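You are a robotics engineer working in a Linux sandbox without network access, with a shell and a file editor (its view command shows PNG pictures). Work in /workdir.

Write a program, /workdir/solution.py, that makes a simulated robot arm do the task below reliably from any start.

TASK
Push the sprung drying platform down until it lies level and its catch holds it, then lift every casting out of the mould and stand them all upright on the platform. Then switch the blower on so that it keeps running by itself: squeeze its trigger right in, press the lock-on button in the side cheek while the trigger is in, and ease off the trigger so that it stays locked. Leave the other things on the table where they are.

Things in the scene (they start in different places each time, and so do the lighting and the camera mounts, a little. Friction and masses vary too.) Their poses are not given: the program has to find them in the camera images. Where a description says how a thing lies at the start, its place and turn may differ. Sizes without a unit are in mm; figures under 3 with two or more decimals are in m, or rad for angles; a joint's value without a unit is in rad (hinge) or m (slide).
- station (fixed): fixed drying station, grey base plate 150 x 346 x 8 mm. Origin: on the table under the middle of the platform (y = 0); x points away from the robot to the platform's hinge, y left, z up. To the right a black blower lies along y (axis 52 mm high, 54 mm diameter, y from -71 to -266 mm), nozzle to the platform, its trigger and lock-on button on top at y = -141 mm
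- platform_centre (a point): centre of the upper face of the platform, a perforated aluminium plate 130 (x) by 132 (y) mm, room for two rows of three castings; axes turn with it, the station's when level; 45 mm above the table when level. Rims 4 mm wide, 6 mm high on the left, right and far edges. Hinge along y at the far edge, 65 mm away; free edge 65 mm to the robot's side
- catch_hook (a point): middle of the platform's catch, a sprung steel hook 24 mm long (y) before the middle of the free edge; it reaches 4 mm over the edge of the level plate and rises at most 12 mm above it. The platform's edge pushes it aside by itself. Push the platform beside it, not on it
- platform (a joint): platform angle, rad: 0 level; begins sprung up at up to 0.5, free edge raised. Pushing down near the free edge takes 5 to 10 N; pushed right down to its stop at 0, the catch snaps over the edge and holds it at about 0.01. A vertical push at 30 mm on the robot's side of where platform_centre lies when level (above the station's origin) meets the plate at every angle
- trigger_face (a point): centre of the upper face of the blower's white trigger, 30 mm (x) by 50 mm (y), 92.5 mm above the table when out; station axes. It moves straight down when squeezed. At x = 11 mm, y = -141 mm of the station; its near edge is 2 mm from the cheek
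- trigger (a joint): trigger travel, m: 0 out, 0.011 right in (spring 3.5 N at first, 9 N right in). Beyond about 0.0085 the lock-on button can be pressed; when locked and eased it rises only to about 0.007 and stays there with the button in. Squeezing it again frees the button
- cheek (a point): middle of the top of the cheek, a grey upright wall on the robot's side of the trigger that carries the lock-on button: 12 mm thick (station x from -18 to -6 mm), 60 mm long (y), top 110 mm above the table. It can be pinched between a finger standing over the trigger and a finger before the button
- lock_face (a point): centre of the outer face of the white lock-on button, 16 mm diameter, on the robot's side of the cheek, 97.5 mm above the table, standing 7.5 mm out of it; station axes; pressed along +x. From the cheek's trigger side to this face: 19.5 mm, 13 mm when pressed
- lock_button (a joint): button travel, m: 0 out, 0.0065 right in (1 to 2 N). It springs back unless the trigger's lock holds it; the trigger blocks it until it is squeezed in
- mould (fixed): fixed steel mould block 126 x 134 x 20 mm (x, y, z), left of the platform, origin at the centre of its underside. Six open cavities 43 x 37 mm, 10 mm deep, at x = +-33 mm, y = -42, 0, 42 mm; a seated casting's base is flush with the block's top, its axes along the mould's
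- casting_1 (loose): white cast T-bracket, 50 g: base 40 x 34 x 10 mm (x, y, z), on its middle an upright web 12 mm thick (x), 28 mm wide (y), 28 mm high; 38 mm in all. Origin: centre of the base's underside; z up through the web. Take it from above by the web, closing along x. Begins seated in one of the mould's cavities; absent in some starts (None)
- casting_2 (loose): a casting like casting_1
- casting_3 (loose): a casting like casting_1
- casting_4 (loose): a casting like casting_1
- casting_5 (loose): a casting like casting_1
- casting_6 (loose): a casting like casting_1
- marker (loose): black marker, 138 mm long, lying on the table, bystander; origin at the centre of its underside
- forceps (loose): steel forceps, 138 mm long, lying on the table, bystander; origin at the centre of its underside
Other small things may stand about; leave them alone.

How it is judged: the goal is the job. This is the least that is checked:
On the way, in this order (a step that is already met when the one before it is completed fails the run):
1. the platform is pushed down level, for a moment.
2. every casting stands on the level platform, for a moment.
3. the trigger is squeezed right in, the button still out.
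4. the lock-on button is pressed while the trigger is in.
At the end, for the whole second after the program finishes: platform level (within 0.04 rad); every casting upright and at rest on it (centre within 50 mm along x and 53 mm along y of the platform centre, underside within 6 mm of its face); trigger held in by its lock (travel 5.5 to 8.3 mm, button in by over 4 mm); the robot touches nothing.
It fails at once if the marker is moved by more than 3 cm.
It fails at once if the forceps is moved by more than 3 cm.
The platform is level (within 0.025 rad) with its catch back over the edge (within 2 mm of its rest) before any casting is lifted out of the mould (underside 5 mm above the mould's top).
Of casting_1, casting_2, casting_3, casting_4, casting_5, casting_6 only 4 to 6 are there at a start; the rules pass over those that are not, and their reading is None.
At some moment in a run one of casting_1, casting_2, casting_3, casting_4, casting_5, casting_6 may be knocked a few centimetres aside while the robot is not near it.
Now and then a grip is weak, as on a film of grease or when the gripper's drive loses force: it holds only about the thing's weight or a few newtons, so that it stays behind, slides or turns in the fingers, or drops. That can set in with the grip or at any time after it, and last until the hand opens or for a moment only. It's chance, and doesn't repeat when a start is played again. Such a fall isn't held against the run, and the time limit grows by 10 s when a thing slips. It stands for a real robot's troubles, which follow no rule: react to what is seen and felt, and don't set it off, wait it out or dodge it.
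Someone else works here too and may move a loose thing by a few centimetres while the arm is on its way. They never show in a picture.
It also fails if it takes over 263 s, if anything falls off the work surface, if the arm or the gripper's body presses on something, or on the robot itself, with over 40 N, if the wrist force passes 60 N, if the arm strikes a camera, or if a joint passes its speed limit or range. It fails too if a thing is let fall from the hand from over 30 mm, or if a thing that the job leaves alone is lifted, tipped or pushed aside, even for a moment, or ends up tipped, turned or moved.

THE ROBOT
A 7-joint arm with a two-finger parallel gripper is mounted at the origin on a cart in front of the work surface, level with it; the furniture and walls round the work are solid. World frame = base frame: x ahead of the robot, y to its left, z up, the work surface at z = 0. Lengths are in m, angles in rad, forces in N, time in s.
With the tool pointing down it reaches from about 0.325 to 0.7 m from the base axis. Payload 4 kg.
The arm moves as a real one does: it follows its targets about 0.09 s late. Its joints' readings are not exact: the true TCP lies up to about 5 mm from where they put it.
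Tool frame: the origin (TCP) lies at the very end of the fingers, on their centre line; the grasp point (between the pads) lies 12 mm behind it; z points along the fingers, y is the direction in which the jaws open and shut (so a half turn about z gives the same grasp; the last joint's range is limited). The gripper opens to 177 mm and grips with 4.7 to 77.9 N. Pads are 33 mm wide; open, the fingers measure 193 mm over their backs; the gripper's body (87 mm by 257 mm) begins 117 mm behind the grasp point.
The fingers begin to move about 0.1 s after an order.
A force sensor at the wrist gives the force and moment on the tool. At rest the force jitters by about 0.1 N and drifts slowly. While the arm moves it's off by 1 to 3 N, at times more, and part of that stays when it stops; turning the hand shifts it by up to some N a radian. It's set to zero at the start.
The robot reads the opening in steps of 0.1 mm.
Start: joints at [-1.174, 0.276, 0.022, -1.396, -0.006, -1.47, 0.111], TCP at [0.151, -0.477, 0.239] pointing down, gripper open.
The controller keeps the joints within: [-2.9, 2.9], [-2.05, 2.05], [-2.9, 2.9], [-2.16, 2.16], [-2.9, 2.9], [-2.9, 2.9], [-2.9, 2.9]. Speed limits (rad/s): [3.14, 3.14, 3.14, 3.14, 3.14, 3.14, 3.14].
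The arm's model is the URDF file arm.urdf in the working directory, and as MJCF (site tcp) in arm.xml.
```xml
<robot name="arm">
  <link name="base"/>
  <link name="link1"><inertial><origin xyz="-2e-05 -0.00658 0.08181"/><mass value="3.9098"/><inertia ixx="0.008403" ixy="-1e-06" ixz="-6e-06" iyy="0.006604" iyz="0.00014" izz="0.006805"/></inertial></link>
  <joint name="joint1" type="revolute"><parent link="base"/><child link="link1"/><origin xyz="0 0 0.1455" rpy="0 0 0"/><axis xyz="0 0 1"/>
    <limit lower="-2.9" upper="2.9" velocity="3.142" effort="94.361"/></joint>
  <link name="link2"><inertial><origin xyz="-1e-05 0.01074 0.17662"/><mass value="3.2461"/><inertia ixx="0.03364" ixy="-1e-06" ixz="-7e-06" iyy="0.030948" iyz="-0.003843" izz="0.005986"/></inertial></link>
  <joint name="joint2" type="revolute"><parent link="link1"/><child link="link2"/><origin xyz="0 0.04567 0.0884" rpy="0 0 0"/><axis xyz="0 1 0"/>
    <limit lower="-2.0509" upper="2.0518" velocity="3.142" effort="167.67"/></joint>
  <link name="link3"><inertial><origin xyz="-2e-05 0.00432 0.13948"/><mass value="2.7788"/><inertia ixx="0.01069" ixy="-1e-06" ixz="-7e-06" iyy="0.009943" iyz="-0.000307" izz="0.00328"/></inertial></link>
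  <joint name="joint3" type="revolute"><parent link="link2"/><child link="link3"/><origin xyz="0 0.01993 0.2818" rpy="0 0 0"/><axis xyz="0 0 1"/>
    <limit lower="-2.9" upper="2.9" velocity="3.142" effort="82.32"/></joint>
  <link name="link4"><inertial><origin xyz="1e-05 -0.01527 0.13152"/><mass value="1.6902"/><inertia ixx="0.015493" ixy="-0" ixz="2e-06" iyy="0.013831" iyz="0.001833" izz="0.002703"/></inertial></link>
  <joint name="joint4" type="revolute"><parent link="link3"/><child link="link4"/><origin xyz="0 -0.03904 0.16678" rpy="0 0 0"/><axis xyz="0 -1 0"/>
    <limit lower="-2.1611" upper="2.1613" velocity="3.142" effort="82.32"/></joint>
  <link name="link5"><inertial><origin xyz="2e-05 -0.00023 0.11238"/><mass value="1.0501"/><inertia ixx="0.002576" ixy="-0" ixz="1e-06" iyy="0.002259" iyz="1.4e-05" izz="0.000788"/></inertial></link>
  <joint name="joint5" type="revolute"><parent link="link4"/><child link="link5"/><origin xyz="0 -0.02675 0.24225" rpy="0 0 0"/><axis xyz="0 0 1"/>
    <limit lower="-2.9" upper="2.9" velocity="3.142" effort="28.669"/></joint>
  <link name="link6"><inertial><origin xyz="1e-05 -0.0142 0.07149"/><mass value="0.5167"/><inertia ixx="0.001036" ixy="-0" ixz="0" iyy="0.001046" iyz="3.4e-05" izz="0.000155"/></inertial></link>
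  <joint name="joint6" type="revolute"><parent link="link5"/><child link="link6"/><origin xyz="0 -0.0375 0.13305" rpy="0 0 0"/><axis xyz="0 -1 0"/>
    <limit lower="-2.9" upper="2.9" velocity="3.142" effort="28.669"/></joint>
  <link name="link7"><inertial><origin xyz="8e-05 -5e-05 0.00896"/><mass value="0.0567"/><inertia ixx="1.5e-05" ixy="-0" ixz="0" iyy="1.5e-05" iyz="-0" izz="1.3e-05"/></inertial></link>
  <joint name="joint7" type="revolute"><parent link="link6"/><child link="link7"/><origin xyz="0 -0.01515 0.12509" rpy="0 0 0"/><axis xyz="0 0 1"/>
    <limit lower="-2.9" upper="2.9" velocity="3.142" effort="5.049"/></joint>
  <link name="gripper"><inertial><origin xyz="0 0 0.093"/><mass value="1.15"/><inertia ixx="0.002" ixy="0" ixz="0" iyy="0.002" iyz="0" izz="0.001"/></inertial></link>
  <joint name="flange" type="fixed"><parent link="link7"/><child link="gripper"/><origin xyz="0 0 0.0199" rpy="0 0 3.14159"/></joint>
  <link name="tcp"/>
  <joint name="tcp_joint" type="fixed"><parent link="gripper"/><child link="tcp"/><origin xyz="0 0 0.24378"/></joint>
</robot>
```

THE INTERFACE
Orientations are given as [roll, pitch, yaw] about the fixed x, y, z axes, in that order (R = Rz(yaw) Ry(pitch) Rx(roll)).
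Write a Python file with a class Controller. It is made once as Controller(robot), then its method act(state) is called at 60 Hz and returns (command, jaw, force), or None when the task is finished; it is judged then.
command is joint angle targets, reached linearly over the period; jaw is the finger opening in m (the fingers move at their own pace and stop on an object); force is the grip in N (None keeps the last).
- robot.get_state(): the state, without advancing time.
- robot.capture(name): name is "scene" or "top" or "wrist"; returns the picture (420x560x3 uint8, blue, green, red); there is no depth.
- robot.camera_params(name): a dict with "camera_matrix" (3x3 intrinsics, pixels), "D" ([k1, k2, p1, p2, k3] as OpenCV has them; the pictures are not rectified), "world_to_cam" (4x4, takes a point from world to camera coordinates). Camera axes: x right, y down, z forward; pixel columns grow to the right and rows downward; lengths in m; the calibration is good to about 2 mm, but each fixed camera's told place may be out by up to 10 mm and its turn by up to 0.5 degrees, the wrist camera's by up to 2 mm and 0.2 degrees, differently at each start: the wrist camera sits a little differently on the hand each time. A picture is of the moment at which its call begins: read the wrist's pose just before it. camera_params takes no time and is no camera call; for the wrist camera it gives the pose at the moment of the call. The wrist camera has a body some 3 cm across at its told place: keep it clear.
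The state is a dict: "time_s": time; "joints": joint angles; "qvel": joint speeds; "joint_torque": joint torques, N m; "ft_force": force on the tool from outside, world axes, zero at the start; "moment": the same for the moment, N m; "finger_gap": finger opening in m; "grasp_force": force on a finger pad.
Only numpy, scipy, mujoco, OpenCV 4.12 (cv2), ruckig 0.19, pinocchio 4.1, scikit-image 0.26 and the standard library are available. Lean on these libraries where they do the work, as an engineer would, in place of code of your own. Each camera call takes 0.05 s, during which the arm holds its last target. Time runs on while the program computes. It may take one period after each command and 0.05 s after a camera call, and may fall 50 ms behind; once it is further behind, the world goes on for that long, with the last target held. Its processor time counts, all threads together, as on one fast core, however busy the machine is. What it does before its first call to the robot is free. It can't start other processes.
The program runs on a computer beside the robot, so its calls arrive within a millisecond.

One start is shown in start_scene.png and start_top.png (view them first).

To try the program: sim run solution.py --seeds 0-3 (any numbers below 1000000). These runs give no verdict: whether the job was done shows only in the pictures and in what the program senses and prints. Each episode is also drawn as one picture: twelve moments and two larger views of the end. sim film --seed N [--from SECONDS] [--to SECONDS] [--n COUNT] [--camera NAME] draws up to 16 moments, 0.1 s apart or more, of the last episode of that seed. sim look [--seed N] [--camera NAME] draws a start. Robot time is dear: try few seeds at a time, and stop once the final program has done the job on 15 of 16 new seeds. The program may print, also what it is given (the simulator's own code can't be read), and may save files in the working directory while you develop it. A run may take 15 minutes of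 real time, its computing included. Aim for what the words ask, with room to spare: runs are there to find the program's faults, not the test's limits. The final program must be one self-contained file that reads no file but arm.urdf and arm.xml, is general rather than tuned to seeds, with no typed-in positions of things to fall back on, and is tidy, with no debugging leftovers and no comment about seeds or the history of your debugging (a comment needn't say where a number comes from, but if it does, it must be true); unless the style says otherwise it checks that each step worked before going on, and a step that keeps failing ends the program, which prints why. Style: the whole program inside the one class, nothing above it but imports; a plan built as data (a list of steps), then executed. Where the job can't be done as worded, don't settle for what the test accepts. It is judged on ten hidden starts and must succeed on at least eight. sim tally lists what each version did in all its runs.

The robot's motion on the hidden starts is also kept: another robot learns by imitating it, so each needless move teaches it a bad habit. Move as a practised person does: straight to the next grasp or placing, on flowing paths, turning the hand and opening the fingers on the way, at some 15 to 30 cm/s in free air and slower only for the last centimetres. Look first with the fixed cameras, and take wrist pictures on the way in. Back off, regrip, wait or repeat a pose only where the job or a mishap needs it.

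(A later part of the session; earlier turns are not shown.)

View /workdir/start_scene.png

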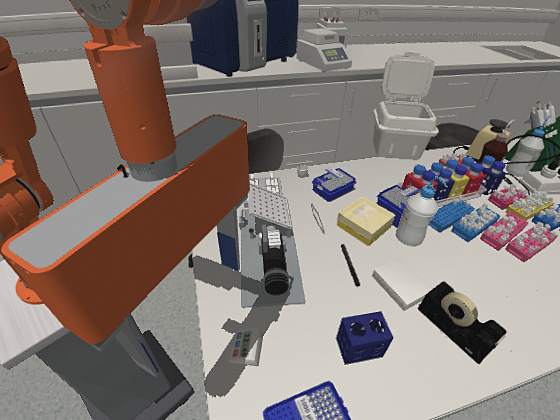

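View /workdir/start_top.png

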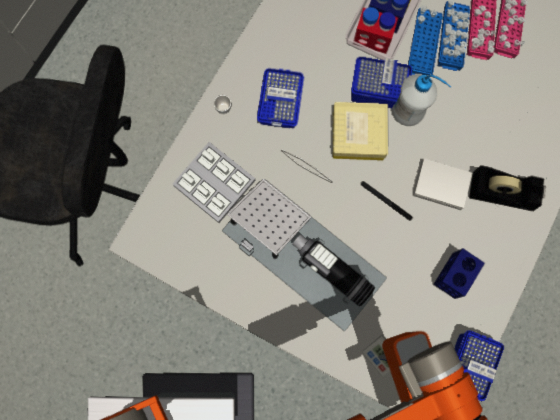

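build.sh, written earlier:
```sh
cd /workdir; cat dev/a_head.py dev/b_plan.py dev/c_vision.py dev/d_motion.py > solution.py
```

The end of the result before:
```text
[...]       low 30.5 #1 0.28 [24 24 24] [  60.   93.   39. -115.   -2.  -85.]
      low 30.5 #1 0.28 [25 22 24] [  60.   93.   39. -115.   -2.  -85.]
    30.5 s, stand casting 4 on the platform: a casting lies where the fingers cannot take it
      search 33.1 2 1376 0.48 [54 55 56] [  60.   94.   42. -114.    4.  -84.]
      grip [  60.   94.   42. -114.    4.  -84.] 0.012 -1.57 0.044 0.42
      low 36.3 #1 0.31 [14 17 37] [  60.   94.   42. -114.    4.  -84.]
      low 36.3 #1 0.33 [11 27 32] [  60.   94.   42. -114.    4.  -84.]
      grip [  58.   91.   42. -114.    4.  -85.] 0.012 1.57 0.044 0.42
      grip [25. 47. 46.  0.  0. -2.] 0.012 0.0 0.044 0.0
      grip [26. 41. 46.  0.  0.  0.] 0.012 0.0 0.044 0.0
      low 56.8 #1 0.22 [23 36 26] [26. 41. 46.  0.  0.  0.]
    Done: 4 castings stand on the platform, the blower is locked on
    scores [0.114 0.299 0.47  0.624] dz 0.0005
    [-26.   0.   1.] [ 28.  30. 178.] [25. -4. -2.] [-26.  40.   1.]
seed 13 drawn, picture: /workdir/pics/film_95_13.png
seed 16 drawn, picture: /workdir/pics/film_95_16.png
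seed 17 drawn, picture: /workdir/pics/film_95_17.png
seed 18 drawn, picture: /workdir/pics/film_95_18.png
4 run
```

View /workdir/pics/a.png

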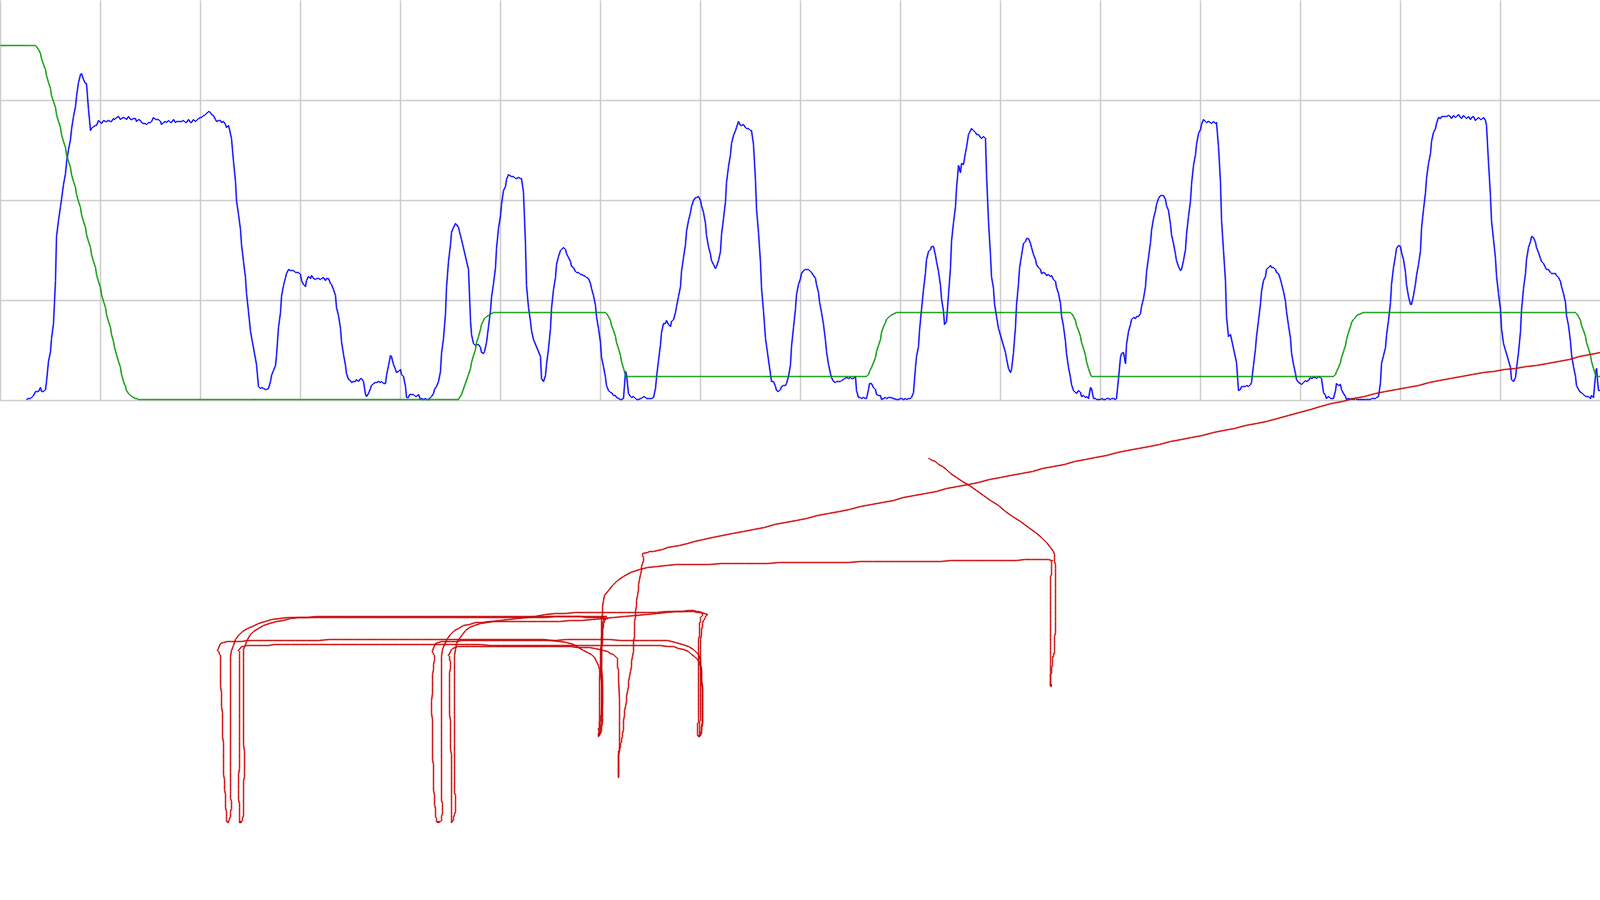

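```bash
cd /workdir; python -c "
import cv2,numpy as np
cv2.imwrite('pics/b.png',np.vstack([cv2.imread('pics/film_95_16.png')[450:],np.hstack([cv2.imread('pics/film_95_%d.png'%i)[675:,:600] for i in (17,18)]),cv2.imread('pics/film_95_13.png')[675:]]))"; python - <<'E'
import sys;sys.path.insert(0,'/workdir/dev')
from c import *
for t in ('05d3e3bd','0513f172'):
    sh,L=load(t);S=sh[-1][5]['station'];print(S[:2,3],np.arctan2(S[1,0],S[0,0]))
    for s in sh:
        if 22<s[3]['time_s']<34: print(s[3]['time_s'],s[3]['joints'],fk(s[3]['joints'])[:3,2]@S[:3,:3])
E
python dev/l.py 0513f172 31 32.3 4
```

View /workdir/pics/b.png

```text
[ 0.5376 -0.1946] -0.6429106437257655
23.4917 [-0.1429  0.6868  0.0272 -1.0294 -0.0152 -1.4226  2.0921] [ 0.0015  0.0034 -1.    ]
24.5333 [-0.0482  0.5735  0.0255 -1.2292 -0.0158 -1.342   2.1917] [-0.0014 -0.003  -1.    ]
27.6333 [-0.3637  1.1461  0.0274 -0.1545  0.1243 -2.0472  0.5967] [-0.2363  0.0697 -0.9692]
[ 0.5651 -0.2161] -0.6376363877129694
24.3 [-0.0937  0.4216  0.0259 -1.684  -0.2693 -0.6676 -2.3512] [ 0.3966  0.069  -0.9154]
31.5167 [ 0.1607  1.0687  0.0263 -0.8401 -0.7021 -1.9511 -0.6949] [ 0.0225 -0.8285 -0.5596]
32.4167 [ 0.1663  1.1365  0.0263 -0.8288 -0.7205 -1.9811 -0.7569] [-0.0024 -0.8676 -0.4972]
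31.03 [  2.7  51.6 137.2] [ 10.5  58.1 138.7] [ 0.7  0.4 -0.9] [ 0.0338 14.9665  0.    ]
31.10 [ -1.6  48.4 137.2] [  6.1  55.3 138.5] [ 0.8  0.  -0.9] [ 0.0338 14.966   0.    ]
31.17 [ -5.9  45.2 137.2] [  1.8  52.3 138.3] [-1.   1.2 -1.6] [ 0.0338 14.9656  0.    ]
31.23 [-10.1  42.1 137.2] [ -2.4  48.9 138.2] [ 0.4  0.  -0.5] [ 0.0338 14.9655  0.    ]
31.30 [-14.4  38.9 137.2] [ -6.7  45.7 138. ] [ 0.5 -0.3 -0.3] [ 0.0338 14.965   0.    ]
31.37 [-18.5  35.9 137.2] [-10.9  42.4 137.8] [ 0.   0.6 -1.4] [ 0.0338 14.965   0.    ]
31.43 [-21.8  33.4 137.2] [-15.   39.2 137.5] [ 0.7  0.6 -2. ] [ 0.0338 14.9647  0.    ]
31.50 [-24.2  31.7 137.2] [-18.8  36.5 136.9] [ 0.9  0.1 -0.6] [ 0.0338 14.9655  0.    ]
31.62 [-25.5  30.7 136.8] [-22.8  33.7 135.9] [ 0.  -0.6 -1.5] [ 0.0338 14.968   0.    ]
31.68 [-26.   30.3 134.1] [-23.5  32.8 137. ] [ 0.5 -0.7  0.4] [ 0.0338 14.969   0.    ]
31.75 [-26.   30.3 127.8] [-24.4  32.  135.4] [ 0.  -0.6  0.5] [ 0.0338 14.9691  0.    ]
31.82 [-26.   30.3 119.9] [-25.   31.6 131.6] [-0.3 -0.1 -0.2] [ 0.0338 14.9689  0.    ]
31.88 [-26.   30.3 111.9] [-24.7  31.2 125.9] [ 0.4 -0.4  0.3] [ 0.0338 14.9693  0.    ]
31.95 [-26.   30.3 103.9] [-24.7  31.  117.5] [0.  0.1 0.1] [ 0.0338 14.9691  0.    ]
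32.02 [-26.   30.3  95.9] [-25.1  30.8 108.8] [-0.1 -0.5  0.7] [ 0.0338 14.9683  0.    ]
32.08 [-26.   30.3 100.8] [-25.2  31.  101.8] [0.3 2.9 6.4] [ 0.0338 15.0042  0.    ]
32.15 [-26.   30.3 101.6] [-26.4  30.8  95.7] [-1.2 -0.4 -4.9] [ 0.0338 14.9976  0.    ]
32.22 [-26.   30.3 105.3] [-26.   30.7  97.4] [0.7 0.5 1.4] [ 0.0338 14.9984  0.    ]
32.28 [-26.   30.3 112.7] [-27.   30.1  98. ] [ 0.4 -0.  -2.3] [ 0.0338 14.9977  0.    ]
```

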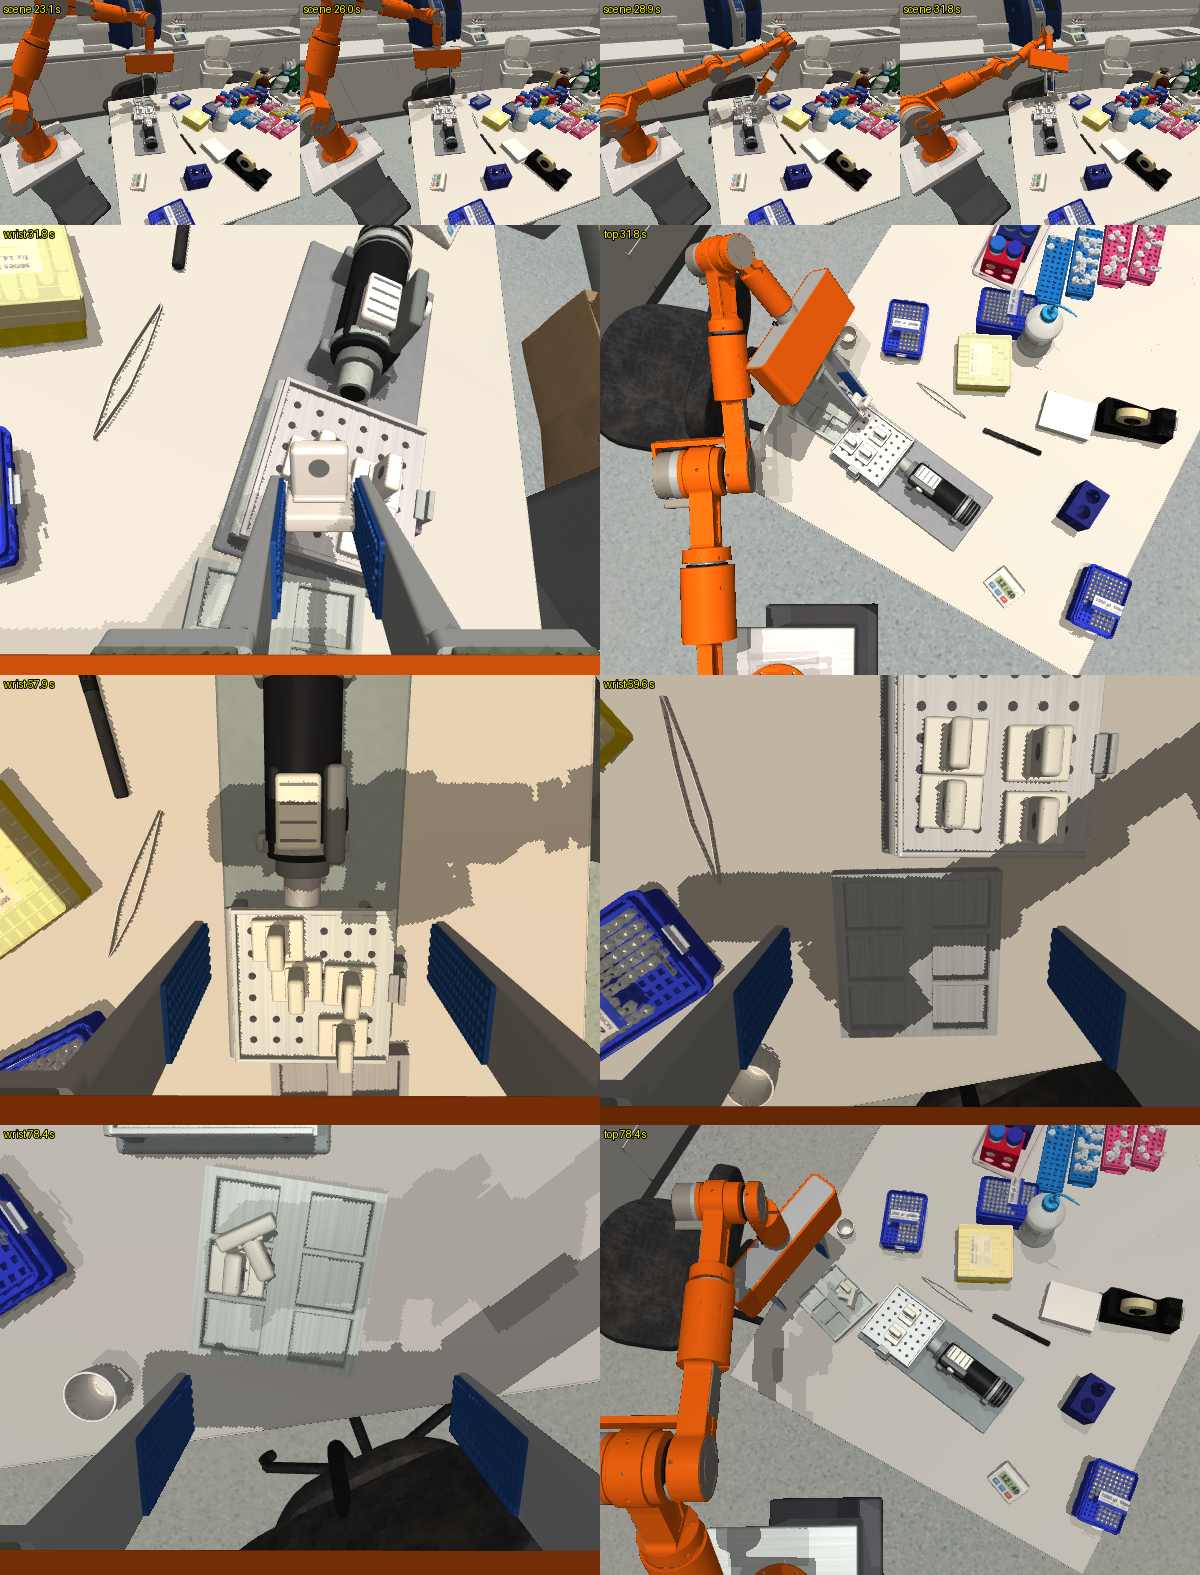

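```bash
cd /workdir; PYTHONPATH=dev python - <<'E'
from ed import *
p='dev/a_head.py';s=open(p).read()
s=rep(s,"        self.samples =","""        self.limits = 0.98 * self.model.jnt_range.T
        self.limits[1, 3] = -0.15    # the elbow never straightens, so it cannot flip downwards
        self.samples =""")
open(p,'w').write(s)
p='dev/d_motion.py';s=open(p).read()
s=rep(s,"*(0.98 * self.model.jnt_range.T))","*self.limits)")
s=rep(s,"joint 3 is held, which keeps the elbow up.","the redundant joint 3 is held still.")
open(p,'w').write(s)
p='dev/b_plan.py';s=open(p).read()
s=cut(s,'        """Whether the arm can follow',"\n\n",'''        """Whether the arm can get above this pose and down to it, well clear of singularities."""
        above = self.backed_off(tool, self.TRAVEL_Z)
        path = [self.to_pose(v) for v in np.linspace(self.goal, self.to_vector(above), 4)]
        joints = self.joints
        for pose in path[1:] + [tool]:
            joints = self.inverse(pose, joints, 5)
            if np.abs(self.forward(joints) - pose).max() > 0.002 or min(abs(joints[[3, 5]])) < 0.22:
                return False
        return True''')
s=rep(s,"(-90, -75, -60, 60, 75, 90)","(-105, -90, -75, -60, 60, 75, 90, 105)")
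s=cut(s,"        return [SimpleNamespace(pose=self.frame(0, 0, z, turn","    def best_grip",'''        offsets = [(0, 0), (0, 0.004), (0, 0.008), (0.014, 0), (-0.014, 0)]
        return [SimpleNamespace(
            pose=self.frame(0, 0, z, turn * np.pi, slant, np.pi) @ self.frame(aside, 0, -short),
            width=width, slant=slant, cost=cost + slant ** 2 + 60 * (short + abs(aside)))
            for turn, slant, z, width, cost in holds for aside, short in offsets if not (slant and aside)]

''')
s=rep(s,"""        yield from self.move(spot(0.135), self.FAST, 0.012)
""","""        yield from self.move(spot(0.155), self.FAST, 0.040)
        self.go(spot(0.120), self.NEAR)
""")
s=rep(s,"""self.TRAVEL_Z), self.FAST, 0.010)
        if casting.seated:
            self.go(self.backed_off(tool, self.TRAVEL_Z - 0.022), self.NEAR)
""","""self.TRAVEL_Z), self.FAST, 0.018)
        if casting.seated:
            self.go(self.backed_off(tool, self.TRAVEL_Z - 0.028), self.NEAR)
        else:
            yield from self.follow()
""")
s=rep(s,"""        yield from self.carry(over(spot.tool), self.FAST, 0.010)
        view = yield from self.glance()
""","""        yield from self.carry(self.frame(z=0.012) @ over(spot.tool), self.FAST, 0.010)
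        self.go(over(spot.tool), self.NEAR)
        view = yield from self.glance()
        yield from self.check_hold()
""")
s=rep(s,"""        spot = self.choose_spot()
        yield from self.carry(over(spot.tool), self.FAST, 0.008)
""","""        planned, spot = spot, self.choose_spot()
        if not np.allclose(spot.tool, planned.tool):
            yield from self.carry(over(spot.tool), self.FAST, 0.004)
""")
s=rep(s,"""        yield from self.feel(self.frame(z=0.005) @ spot.tool, self.NEAR, rest + 6, 0.001)
""","""        if (yield from self.feel(self.frame(z=0.004) @ spot.tool, self.NEAR, rest + 7, 0.001)):
            yield from self.wait(0.25)
""")
s=rep(s,"""        yield from self.move(astride(clear_z), self.FAST, 0.010)
""","""        yield from self.move(astride(clear_z + 0.008), self.FAST, 0.022)
        self.go(astride(self.CHEEK_Z + 0.006), self.NEAR)
""")
s=rep(s,"""                    yield from self.move(self.down(self.station, x + aside, y + back, 0.135), self.FAST)
""","""                    lookout = self.down(self.station, x + aside, y + back, 0.135)
                    lookout[:2, 3] *= min(1, self.REACH / np.linalg.norm(lookout[:2, 3]))
                    yield from self.move(lookout, self.FAST)
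""")
s=rep(s,"""            yield from self.check_hold()
            yield
""","""            yield from self.check_hold()
            yield
""")
open(p,'w').write(s)
p='dev/a_head.py';s=open(p).read()
s=rep(s,"    OPEN, GRIP_FORCE, MAX_LEAN = 0.044, 15.0, 1.1\n","    REACH, MAX_LEAN = 0.72, 1.1\n    OPEN, GRIP_FORCE = 0.044, 15.0\n")
open(p,'w').write(s)
E
sh dev/build.sh; cat solution.py dev/rec.py dev/t3.py > dev/p4.py
cat > dev/m2.py <<'E'
from c import *
from solution import Controller
from multiprocessing import Pool
def job(f):
    C=Controller(None);d=pickle.load(open(f,'rb'));v=C.make_view('top',*d['top'],d['state']);C.state=d['state'];C.joints=C.state['joints'];C.goal=C.to_vector(C.hand())
    C.station,tilt,n=C.fit_platform(v,C.guess_station(v),.03,np.linspace(0,.5,6));C.mould=C.find_mould(v).pose;C.castings=cs=C.seated_castings(v)
    T=C.down(C.station,0,0,.1);C.joints=C.inverse(T,C.joints,30);C.goal=C.to_vector(T);t=time.time();g=[C.best_grip(c) for c in cs];t=(time.time()-t)/len(cs)
    Q=np.array([C.inverse(C.down(c.pose,0,0,.1),C.joints,20) for c in cs])
    return len(cs),max(np.linalg.norm(c.pose[:2,3]) for c in cs),Q[:,3].max(),Q[:,6].max(),all(x and np.allclose(x.pose,C.down(np.eye(4),0,0,.017)) for x in g),t
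R=np.array(Pool(4).map(job,sorted(glob.glob('dev/s_*')+glob.glob('dev/start*'))));print(R.min(0),R.max(0))
E
OMP_NUM_THREADS=1 python dev/m2.py; sim run dev/p4.py --seeds 16 | grep -v 'search.* 18 ';sim run dev/p3.py --seeds 30-33
```

```bash
cd /workdir; sed -n 1,480p solution.py
```

```text
[ 4.      0.5893 -1.3592  1.7801  1.      0.0092] [ 6.      0.7493 -0.5588  2.485   1.      0.0195]
seed 16: ran (41.78 s, 9.4 s of it while the program computed)
  peaks (forces smoothed over 0.04 s; joint_speed as a share of its limit): {'wrist_N': 22.23, 'joint_speed': 0.38}
  printed:
    tag 05d3e3bd
    DROP 21.875
    22.3 s, stand casting 4 on the platform: the casting slipped out of the fingers
      search 24.2 2 1376 0.38 [57 59 53] [ 56.  99.  34. 138.  68. 110.]
    24.2 s, stand casting 4 on the platform: a casting lies where the fingers cannot take it
      search 27.7 2 1376 0.49 [55 58 52] [ 57.  99.  35. 135.  67. 107.]
    27.7 s, stand casting 4 on the platform: a casting lies where the fingers cannot take it
      search 31.4 2 1376 0.46 [55 58 53] [ 57.  99.  34. 137.  68. 109.]
    31.4 s, stand casting 4 on the platform: a casting lies where the fingers cannot take it
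      search 34.9 2 1376 0.47 [55 58 53] [  57.   99.   35. -136.  -67.  -72.]
    34.9 s, stand casting 4 on the platform: a casting lies where the fingers cannot take it
      search 38.5 2 1376 0.49 [55 58 52] [ 57.  99.  35. 135.  67. 108.]
    38.5 s, stand casting 4 on the platform: a casting lies where the fingers cannot take it
    Stopped: could not stand casting 4 on the platform: a casting lies where the fingers cannot take it
    scores [0.398 0.464 0.534 0.607] dz 0.0006
    [-25.  -1.   1.] [26. -0.  0.] [-26.  42.  -0.] [ 57.  99. 108.]
seed 16 drawn, picture: /workdir/pics/film_96_16.png
1 run
seed 30: ran (36.11 s, 0.66 s of it while the program computed)
  peaks (forces smoothed over 0.04 s; joint_speed as a share of its limit): {'wrist_N': 21.87, 'joint_speed': 0.4}
  printed:
    tag 05807347
    Done: 5 castings stand on the platform, the blower is locked on
    scores [0.426 0.446 0.51  0.583] dz 0.0007
    [-26. -39.   1.] [ 27. -40.   1.] [-25.  -1.  -0.] [27.  1.  1.] [-25.  41.   1.]
seed 31: ran (43.05 s, 0.28 s of it while the program computed)
  peaks (forces smoothed over 0.04 s; joint_speed as a share of its limit): {'wrist_N': 22.21, 'joint_speed': 0.37}; upsets: ['casting_6 knocked at 38.2 s']
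  printed:
    tag 05cdde1f
    16.8 s, stand casting 3 on the platform: the casting slipped out of the fingers
      low 26.9 #3 0.28 [29 16 40] [26.  0. 46.  0.  0. -0.]
      low 41.7 #5 0.22 [23 37 25] [24. 41. 46.  0.  0. -1.]
    Done: 6 castings stand on the platform, the blower is locked on
    scores [0.225 0.399 0.466 0.585] dz 0.0006
    [-28. -40.   1.] [ 24. -40.   1.] [-27.  -0.  -1.] [25.  0. -1.] [-27.  41.  -1.] [33. 43.  1.]
seed 32: ran (45.29 s, 2.54 s of it while the program computed)
  peaks (forces smoothed over 0.04 s; joint_speed as a share of its limit): {'wrist_N': 22.8, 'joint_speed': 0.39}; upsets: ['casting_5 knocked at 22.5 s']
  printed:
    tag 05235724
      low 23.5 #2 0.09 [15 26 39] [-25.  -1.  46.   0.   0.   0.]
      low 23.5 #2 0.14 [17 33 40] [-25.  -1.  46.   0.   0.   0.]
      search 23.8 1 18 0.42 [23 30 39] [ -45.  -11.   57.    0.    0. -176.]
      search 24.7 1 18 0.35 [33 35 40] [ -46.   -8.   57.    0.    0. -176.]
      search 25.7 1 18 0.4 [33 35 41] [ -48.   -6.   57.    0.    0. -175.]
      search 25.7 2 1376 0.43 [59 71 81] [ -49.   -8.   45.   -0.   -2. -176.]
    Done: 5 castings stand on the platform, the blower is locked on
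    scores [0.091 0.448 0.497 0.561] dz 0.0004
    [-25. -40.   1.] [ 27. -41.  -1.] [-25.   1. 179.] [29. -0.  1.] [-26.  40.   2.]
seed 33: ran (35.6 s, 0.25 s of it while the program computed)
  peaks (forces smoothed over 0.04 s; joint_speed as a share of its limit): {'wrist_N': 22.73, 'joint_speed': 0.39}
  printed:
    tag 0614d41e
    21.5 s: the grip is weak, gripping again
    Done: 5 castings stand on the platform, the blower is locked on
    scores [0.367 0.435 0.488 0.58 ] dz 0.0006
    [-26. -39.   1.] [ 27. -41.   0.] [-26.  -1.   0.] [26.  2. -1.] [-26.  41.   1.]
seed 30 drawn, picture: /workdir/pics/film_100_30.png
seed 31 drawn, picture: /workdir/pics/film_100_31.png
seed 32 drawn, picture: /workdir/pics/film_100_32.png
seed 33 drawn, picture: /workdir/pics/film_100_33.png
4 run
```

```text
import itertools
from types import SimpleNamespace

import cv2
import mujoco
import numpy as np
import pinocchio
from ruckig import InputParameter, Ruckig, Trajectory
from scipy.optimize import least_squares
from scipy.spatial import cKDTree
from scipy.spatial.transform import Rotation


class Controller:
    """Latches the drying platform, loads the castings onto it and locks the blower on.

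    The plan is a list of steps. Each step is a generator that yields once per control
    period and raises StepFailed when its check fails. Poses are 4x4 matrices; units are SI.
    """

    class StepFailed(Exception):
        """A step did not have its effect; the message says why."""

    DT = 1 / 60
    FAST, NEAR, CREEP = 0.28, 0.12, 0.022
    ACCELERATION, JERK = 1.0, 8.0
    REACH, MAX_LEAN = 0.72, 1.1
    OPEN, GRIP_FORCE = 0.044, 15.0
    TRAVEL_Z = 0.098    # anything above this clears castings standing on the platform
    # Edge scores: enough where a thing is expected, enough in a search, beyond doubt.
    SEEN, FOUND, SURE = 0.27, 0.36, 0.41

    # The station in its own frame. A box is (lower corner, upper corner).
    DECK_Z, HINGE_X = 0.045, 0.065
    HOLE_ROW, HOLE_SIZE = 0.019 * (np.arange(6) - 2.5), 0.0056
    SLOTS = [(x, y) for y in (-0.040, 0.0, 0.040) for x in (-0.026, 0.026)]
    TRIGGER_Y, TRIGGER_Z, TRIGGER_TRAVEL, CHEEK_Z = -0.141, 0.0925, 0.011, 0.110
    PINCH_X, PINCH_GAP = -0.0125, 0.013
    DECK = np.array([(-0.065, -0.066, 0.040), (0.065, 0.066, 0.045)])
    STATION_PARTS = np.array([
        [(-0.065, 0.062, 0.040), (0.065, 0.066, 0.051)],      # left rim
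        [(-0.065, -0.066, 0.040), (0.065, -0.062, 0.051)],    # right rim
        [(0.061, -0.066, 0.0), (0.070, 0.066, 0.051)],        # far rim and hinge
        [(-0.078, -0.012, 0.0), (-0.061, 0.012, 0.057)],      # catch
        [(-0.075, -0.273, 0.0), (0.075, 0.073, 0.008)],       # base plate
        [(-0.027, -0.266, 0.0), (0.027, -0.071, 0.079)],      # blower
        [(-0.026, -0.171, 0.0), (0.026, -0.111, 0.110)]])     # trigger and cheek

    # The mould and a casting.
    MOULD_Z, SEAT_Z = 0.020, 0.010
    CAVITIES = [(x, y) for y in (-0.042, 0.0, 0.042) for x in (-0.033, 0.033)]
    MOULD_PARTS = np.array(
        [[(-0.063, -0.067, 0), (0.063, 0.067, 0.010)]]
        + [[(a, -0.067, 0), (b, 0.067, 0.020)]
           for a, b in ((-0.063, -0.0545), (-0.0115, 0.0115), (0.0545, 0.063))]
        + [[(-0.063, a, 0), (0.063, b, 0.020)]
           for a, b in ((-0.067, -0.0605), (-0.0235, -0.0185), (0.0185, 0.0235), (0.0605, 0.067))])
    BASE = np.array([(-0.020, -0.017, 0.0), (0.020, 0.017, 0.010)])
    WEB = np.array([(-0.006, -0.014, 0.010), (0.006, 0.014, 0.038)])

    def __init__(self, robot):
        cv2.setNumThreads(1)
        self.robot = robot
        self.model = mujoco.MjModel.from_xml_path("arm.xml")
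        self.data = mujoco.MjData(self.model)
        self.limits = 0.98 * self.model.jnt_range.T
        self.limits[1, 3] = -0.15    # the elbow never straightens, so it cannot flip downwards
        self.samples = np.r_[np.zeros((1, 6)), np.random.default_rng(0).uniform(-1, 1, (300, 6))]
        self.casting_edges, self.mould_edges = self.make_casting_edges(), self.make_mould_edges()
        self.grips = self.make_grips()
        self.standing = [self.frame(yaw=yaw) for yaw in np.radians(np.arange(0, 180, 10))]
        scattered = (self.frame(0, 0, 0, *angles) for angles in Rotation.random(1600, 0).as_euler("ZYX"))
        self.tumbled = self.standing + [pose for pose in scattered if pose[2, 2] > -0.7]

        self.state = self.joints = self.target = self.goal = None
        self.strokes = []
        self.jaw, self.force = 0.0, self.GRIP_FORCE
        self.station = self.mould = self.tilt = self.held = None
        self.castings, self.tints = [], [np.zeros((0, 2))]
        self.latched = self.locked = False
        self.runner = self.execute(self.make_plan())

    def act(self, state):
        self.state = state
        if self.joints is None:
            self.joints = np.array(state["joints"])
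            self.target = self.goal = self.to_vector(self.hand())
        if next(self.runner, "finished") == "finished":
            return None
        self.advance()
        return self.joints.copy(), self.jaw, self.force

    # -------------------------------------------------------------------- plan

    def make_plan(self):
        """Steps as (name, action, test that the step is done, most attempts)."""
        plan = [("find the station and the mould", self.survey, lambda: self.castings, 3),
                ("latch the platform", self.latch_platform, lambda: self.latched, 3)]
        plan += [(f"stand casting {n} on the platform", self.transfer, lambda n=n: self.loaded(n), 6)
                 for n in range(1, len(self.CAVITIES) + 1)]
        plan += [("lock the blower on", self.lock_blower, lambda: self.locked, 4),
                 ("put back castings knocked out of place", self.put_back, self.loaded, 5)]
        return plan

    def execute(self, plan):
        for name, action, done, attempts in plan:
            reason = "it had no lasting effect"
            for _ in range(attempts):
                if done():
                    break
                try:
                    yield from action()
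                except self.StepFailed as failure:
                    reason = str(failure)
                    print(f"{self.state['time_s']:.1f} s, {name}: {reason}")
            if not done():
                print(f"Stopped: could not {name}: {reason}")
                return
        print(f"Done: {len(self.castings)} castings stand on the platform, the blower is locked on")

    def require(self, condition, reason):
        if not condition:
            raise self.StepFailed(reason)

    # ------------------------------------------------------------------- steps

    def survey(self):
        """Find the station, the mould and its castings with the top camera."""
        view = self.look("top")
        self.station, self.tilt, holes = self.fit_platform(
            view, self.guess_station(view), 0.03, np.linspace(0, 0.5, 6))
        self.require(holes >= 26, "the platform is not in the top picture")
        mould = self.find_mould(view)
        self.require(mould.score > 0.22, "the mould is not in the top picture")
        self.mould = mould.pose
        self.castings = self.seated_castings(view)
        self.require(self.castings, "there is no casting in the mould")
        yield

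    def sight_platform(self, reach, tilts):
        """Correct the station's pose, and the mould's with it, from a wrist picture."""
        view = yield from self.glance()
        station, tilt, holes = self.fit_platform(view, self.station, reach, tilts)
        self.require(holes >= 20, "the platform is not in the wrist picture")
        self.correct_station(station)
        self.tilt = tilt

    def correct_station(self, pose):
        self.correct_mould(pose @ np.linalg.inv(self.station) @ self.mould)
        self.station = pose

    def latch_platform(self):
        """Push the platform to its stop with closed fingers, beside the catch."""
        def spot(z):
            return self.down(self.station, -0.035, 0.033, z)

        self.jaw = 0.0
        yield from self.move(spot(0.155), self.FAST, 0.040)
        self.go(spot(0.120), self.NEAR)
        yield from self.sight_platform(0.03, [self.tilt])
        yield from self.feel(spot(self.DECK_Z + 0.013), self.NEAR, 20, 0.001)
        stopped = yield from self.feel(spot(self.DECK_Z - 0.010), self.CREEP, 19)
        error = self.local(self.station, self.hand()[:3, 3])[2] - self.DECK_Z
        yield from self.rise(self.TRAVEL_Z, 0.025)
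        self.require(stopped and abs(error) < 0.007, "the platform did not reach its stop")
        self.jaw = self.OPEN
        self.correct_station(self.frame(z=error) @ self.station)
        yield from self.follow(0.006)
        yield from self.sight_platform(0.022, (0, 0.25, 0.5))
        self.require(abs(self.tilt) < 0.12, "the catch does not hold the platform")
        self.latched = True

    def transfer(self):
        """Bring one more casting to the platform."""
        yield from self.find_lost()
        if not self.held and not self.loaded():
            yield from self.pick(self.next_casting())
        if self.held:
            yield from self.place()

    def put_back(self):
        yield from self.transfer()
        yield from self.rise(self.TRAVEL_Z + 0.02, 0.0)

    def pick(self, casting):
        """Fly to a casting, check its pose on the way in, grip its web and start lifting it."""
        grip = self.choose_grip(casting)
        yield from self.rise(self.TRAVEL_Z, 0.016)
        self.jaw = self.OPEN
        tool = casting.pose @ grip.pose
        yield from self.move(self.backed_off(tool, self.TRAVEL_Z), self.FAST, 0.018)
        if casting.seated:
            self.go(self.backed_off(tool, self.TRAVEL_Z - 0.028), self.NEAR)
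        else:
            yield from self.follow()
        view = yield from self.glance()
        if casting.seated:
            mould = self.fit([view], self.mould_edges, self.mould, (0.005, 0.005, 0, 0, 0, 0.02))
            if mould.score > self.FOUND:
                self.correct_mould(mould.pose)
        self.track(view, closely=casting)
        self.count_cavities(view)
        self.require(any(c is casting for c in self.castings), "that cavity is empty")
        if any(c.lost for c in self.castings):
            expected = casting.pose
            yield from self.find_lost(view)
            self.require(casting.pose is expected, "the casting was moved")
        if not casting.seated:
            grip = self.choose_grip(casting)
            self.jaw = grip.opening
            yield from self.move(self.backed_off(casting.pose @ grip.pose, self.TRAVEL_Z), self.FAST, 0.003)

        self.jaw = grip.opening
        for _ in range(3):
            if (yield from self.take_hold(casting, grip)):
                return
            print(f"{self.state['time_s']:.1f} s: the grip is weak, gripping again")
        raise self.StepFailed("the grip stays weak")

    def take_hold(self, casting, grip):
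        """Close on a casting and start to lift it. If the grip gives way before the casting has
        left its support, let go and return False."""
        def weak():
            return self.state["grasp_force"] < 0.4 * self.GRIP_FORCE

        tool, rest = casting.pose @ grip.pose, self.upward_force()
        blocked = yield from self.feel(tool, self.NEAR if casting.seated else self.NEAR / 2, rest + 8, 0.001)
        if not blocked or np.linalg.norm(self.hand()[:3, 3] - tool[:3, 3]) < 0.006:
            yield from self.set_jaw(0.0, self.GRIP_FORCE)
        if abs(self.state["finger_gap"] - grip.width) > 0.003:
            yield from self.set_jaw(grip.opening, self.GRIP_FORCE)
            casting.lost, casting.seated = True, False
            self.castings = [c for c in self.castings if c.certain or c is not casting]
            raise self.StepFailed("the fingers did not close on the casting")
        if (yield from self.move(self.frame(z=0.014) @ tool, self.NEAR, 0.006, weak)):
            yield from self.feel(tool, self.NEAR, rest + 8)
            yield from self.set_jaw(grip.width + 0.008, self.GRIP_FORCE)
            return False
        casting.seated, casting.certain = False, True
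        self.held = SimpleNamespace(casting=casting, grip=grip)
        return True

    def carry(self, pose, speed, blend):
        """Move with a casting in hand; brake if it slips out."""
        self.go(pose, speed)
        while sum(s.left for s in self.strokes) > blend:
            yield from self.check_hold()
            yield

    def check_hold(self):
        if self.state["finger_gap"] < self.held.grip.width - 0.008:
            casting, grip, self.held = self.held.casting, self.held.grip, None
            casting.pose, casting.lost = self.hand() @ np.linalg.inv(grip.pose), True
            yield from self.brake()
            raise self.StepFailed("the casting slipped out of the fingers")

    def place(self):
        """Carry the held casting over the platform, check that its place is free, set it down."""
        def over(tool):
            return self.at_height(tool, self.TRAVEL_Z + (0.04 if grip.slant else 0.011))

        casting, grip = self.held.casting, self.held.grip
        spot = self.choose_spot()
        yield from self.carry(over(self.to_pose(self.goal)), self.FAST, 0.030)
        yield from self.carry(self.frame(z=0.012) @ over(spot.tool), self.FAST, 0.010)
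        self.go(over(spot.tool), self.NEAR)
        view = yield from self.glance()
        yield from self.check_hold()
        self.track(view)
        yield from self.find_lost(view)
        planned, spot = spot, self.choose_spot()
        if not np.allclose(spot.tool, planned.tool):
            yield from self.carry(over(spot.tool), self.FAST, 0.004)

        rest = self.upward_force()
        if (yield from self.feel(self.frame(z=0.004) @ spot.tool, self.NEAR, rest + 7, 0.001)):
            yield from self.wait(0.25)
        yield from self.feel(self.frame(z=-0.0012) @ spot.tool, self.CREEP, rest + 4)
        yield from self.check_hold()
        height = self.hand()[2, 3] - spot.tool[2, 3]
        self.require(height < 0.022, "something is in the way of the casting")
        yield from self.set_jaw(spot.opening, self.GRIP_FORCE)
        casting.pose, self.held = spot.pose, None
        if spot.opening < self.OPEN or self.lean(spot.tool) > 0.1:
            yield from self.rise(self.TRAVEL_Z, 0.0)
            yield from self.set_jaw(self.OPEN, self.GRIP_FORCE)
        view = self.look("wrist")
        self.track(view, closely=casting)
        yield from self.find_lost()

    def find_lost(self, view=None):
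        """Find castings that are not where they were: in the picture at hand, then from above."""
        while any(c.lost for c in self.castings):
            casting = next(c for c in self.castings if c.lost)
            if view:
                yield from self.follow()
                self.find_standing(view, casting)
            views = []
            x, y, _ = self.local(self.station, casting.pose[:3, 3])
            for aside, back in ((0.025, 0.06), (-0.045, 0.09)):
                if casting.lost:
                    yield from self.rise(self.TRAVEL_Z, 0.005)
                    if not self.held:
                        self.jaw = 0.13
                    lookout = self.down(self.station, x + aside, y + back, 0.135)
                    lookout[:2, 3] *= min(1, self.REACH / np.linalg.norm(lookout[:2, 3]))
                    yield from self.move(lookout, self.FAST)
                    yield from self.wait(0.15)
                    view = self.look("wrist")
                    views.append(view)
                    self.track(view)
                    self.find_standing(view, casting)
            if casting.lost:
                self.find_fallen(views, casting)
            self.require(not casting.lost, "a casting is nowhere to be seen")

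    def lock_blower(self):
        """Straddle the cheek, squeeze the trigger with one finger, pinch the button, ease off."""
        def astride(z):
            return self.down(blower, self.PINCH_X, 0, z)

        blower, opening = self.station @ self.frame(y=self.TRIGGER_Y), 0.035
        clear_z = self.CHEEK_Z + 0.022
        yield from self.rise(clear_z, 0.035)
        self.jaw = opening
        yield from self.move(astride(clear_z + 0.008), self.FAST, 0.022)
        self.go(astride(self.CHEEK_Z + 0.006), self.NEAR)
        blower = self.sight_blower((yield from self.glance()))

        rest = self.upward_force()
        yield from self.feel(astride(self.TRIGGER_Z), self.NEAR * 0.7, rest + 10, 0.001)
        bottom = self.TRIGGER_Z - self.TRIGGER_TRAVEL
        stopped = yield from self.feel(astride(bottom - 0.009), self.CREEP, rest + 14)
        z = self.local(blower, self.hand()[:3, 3])[2]
        self.require(stopped and abs(z - bottom) < 0.004, "the trigger did not go right in")

        yield from self.set_jaw(self.PINCH_GAP - 0.004, 38.0)
        pressed = abs(self.state["finger_gap"] - self.PINCH_GAP) < 0.0015
        # A hair's breadth of play lets the pads slide up the cheek while the button stays in.
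        self.jaw = self.PINCH_GAP + 0.0005
        eased_z = self.hand()[2, 3] + 0.005
        yield from self.move(astride(z + 0.016), self.CREEP, stop=lambda: self.hand()[2, 3] > eased_z)
        yield from self.set_jaw(opening, 20.0)
        self.require(pressed, "the lock-on button did not go in")

        yield from self.rise(clear_z, 0.015)
        self.jaw = 0.11
        yield from self.move(self.down(blower, 0, 0.065, 0.17), self.FAST)
        view = yield from self.glance()
        self.track(view)
        self.require(not self.button_shows(view, self.sight_blower(view)), "the button came out again")
        self.locked = True

    # ---------------------------------------------------- what to take, and where

    def others(self, casting):
        """The castings lying at known places, but for this one."""
        return [c for c in self.castings if c is not casting and not c.lost
                and not (self.held and c is self.held.casting)]

    def solids_of(self, castings):
        return [(c.pose, box) for c in castings for box in (self.BASE, self.WEB)]

    def fixtures(self):
        return ([(self.station, box) for box in (self.DECK, *self.STATION_PARTS)]
                + [(self.mould, box) for box in self.MOULD_PARTS])

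    def on_platform(self, casting):
        """Whether a casting stands flat on the platform, inside its rims and its free edge."""
        pose = np.linalg.inv(self.station) @ casting.pose
        x, y, z = self.apply(pose, self.grid(*self.BASE.T[:2], [0])).T
        return (np.abs(z - self.DECK_Z).max() < 0.005 and np.abs(y).max() < 0.0635
                and x.max() < 0.0625 and x.min() > -0.064)

    def loaded(self, count=len(CAVITIES)):
        return sum(map(self.on_platform, self.others(None))) >= min(count, len(self.castings))

    def room_at(self, pose, casting, margin):
        """Whether a casting can come down at this pose without meeting another."""
        x, y = self.BASE[1, :2] + margin
        slab = self.grid(np.linspace(-x, x, 12), np.linspace(-y, y, 12), [0.005])
        body = np.r_[slab, slab * (0.5, 0.9, 4), slab * (0.4, 0.9, 7.6)]
        return not self.collides(self.apply(pose, body), self.solids_of(self.others(casting)))

    def free_slots(self, casting):
        slots = [self.station @ self.frame(x, y, self.DECK_Z + 0.0006) for x, y in self.SLOTS]
        return [slot for slot in slots if self.room_at(slot, casting, 0.002)]

    def next_casting(self):
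        """Strays first, then the mould from the platform's side; one that is hemmed in waits.
        Before them comes a casting on the platform that blocks slots the others need."""
        queue = sorted((c for c in self.castings if not self.on_platform(c)), key=lambda c: c.seated)
        free = len(self.free_slots(queue[0]))
        if free < len(queue):
            queue[:0] = [c for c in self.castings if len(self.free_slots(c)) > free + 1]
        for casting in queue:
            if self.best_grip(casting):
                return casting
        queue[0].lost = True
        raise self.StepFailed("a casting lies where the fingers cannot take it")

    def destinations(self, casting):
        """Places for a casting, best first: the farthest slot that will be needed, other slots,
        any gap on the platform, and last the ridge of the mould, to wait there for room."""
        slots = self.free_slots(casting)
        needed = len(self.castings) - sum(map(self.on_platform, self.others(casting)))
        needed += (len(slots) - needed) % 2
        yield from slots[-needed:] + slots[:-needed]
        gaps = [self.station @ self.frame(x, y, self.DECK_Z + 0.0006)
                for x, y in self.grid(np.linspace(-0.036, 0.036, 10), np.linspace(-0.041, 0.041, 9))]
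        ridge = [self.mould @ self.frame(0, y, self.MOULD_Z) for y in (-0.021, 0.021)]
        yield from (pose for pose in gaps + ridge if self.room_at(pose, casting, 0.003))

    def make_grips(self):
        """Ways to hold a casting, as tool poses in its frame. The web from above costs nothing;
        slanting holds on the web, or on the sides of the base, are for one that has fallen."""
        holds = [(turn, slant, 0.017 + 0.012 * abs(np.sin(slant)), 0.012, 0.0) for turn in (0.5, 1.5)
                 for slant in np.radians(np.arange(-90, 91, 15))]
        holds += [(turn, slant, z, 0.034, 0.5) for turn in (0, 1) for z in (0.014, 0.007)
                  for slant in np.radians((-105, -90, -75, -60, 60, 75, 90, 105))]
        offsets = [(0, 0), (0, 0.004), (0, 0.008), (0.014, 0), (-0.014, 0)]
        return [SimpleNamespace(
            pose=self.frame(0, 0, z, turn * np.pi, slant, np.pi) @ self.frame(aside, 0, -short),
            width=width, slant=slant, cost=cost + slant ** 2 + 60 * (short + abs(aside)))
            for turn, slant, z, width, cost in holds for aside, short in offsets if not (slant and aside)]

    def best_grip(self, casting):
        """The cheapest grip that works both where the casting lies and where it is going."""
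        def cost(grip):
            tool = casting.pose @ grip.pose
            return grip.cost + self.lean(tool) ** 2 + 0.2 * (1 - tool[:3, 0] @ usual)

        usual = self.down(self.station, 0, 0, 0)[:3, 0]
        for grip in sorted(self.grips, key=cost):
            opening = self.opening_for(casting, casting.pose @ grip.pose, grip.width)
            if opening and self.spot_for(casting, grip):
                return SimpleNamespace(**vars(grip), opening=opening)
        return None

    def choose_grip(self, casting):
        grip = self.best_grip(casting)
        self.require(grip, "the casting lies where the fingers cannot take it")
        return grip

    def choose_spot(self):
        spot = self.spot_for(self.held.casting, self.held.grip)
        self.require(spot, "there is no room to set the casting down")
        return spot

    def spot_for(self, casting, grip):
        """The first destination that the hand can serve with this grip. Where it cannot lean far
        enough, it sets the casting on an edge of its base, from which it settles upright."""
        usual = self.down(self.station, 0, 0, 0)[:3, 0]
        ahead = np.sign(grip.pose[:2, 2].round(6))
        edge = self.frame(*ahead * self.BASE[1, :2])
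        tip = max(0.0, abs(grip.slant) - np.pi / 3)
        tipping = edge @ self.frame(pitch=tip * ahead[0], roll=-tip * ahead[1]) @ np.linalg.inv(edge)
        for place in itertools.islice(self.destinations(casting), 24):
            turns = [place @ self.frame(yaw=n * np.pi / 2) for n in range(0, 4, 1 if grip.slant else 2)]
            for pose in sorted(turns, key=lambda p: -(p @ grip.pose)[:3, 0] @ usual):
                if self.room_at(pose, casting, 0.001) and self.room_at(pose @ tipping, casting, 0):
                    tool = pose @ tipping @ grip.pose
                    opening = self.opening_for(casting, tool, grip.width)
                    if opening:
                        return SimpleNamespace(pose=pose, tool=tool, opening=opening)
        return None

    def opening_for(self, casting, tool, width):
        """How far the fingers can open round a casting; None if the hand cannot be at this pose."""
        if self.lean(tool) > self.MAX_LEAN:
            return None
        solids = self.fixtures() + self.solids_of(self.others(casting))
        body = self.apply(tool, np.r_[
            self.grid((-0.048, 0, 0.048), np.linspace(-0.133, 0.133, 21), (-0.124, -0.16)),
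            self.grid((0.06, 0.11), (-0.035, 0.015), (-0.2, -0.245))])
        if body[:, 2].min() < 0.045 or self.collides(body, solids):
            return None
        for opening in (max(self.OPEN, width + 0.02), width + 0.014, width + 0.007):
            fingers = self.grid(np.linspace(-0.0175, 0.0175, 7), (width / 2, opening / 2, opening / 2 + 0.0085),
                                (0.002, -0.004, -0.012, -0.02, -0.03, -0.04, -0.055, -0.07, -0.09))
```

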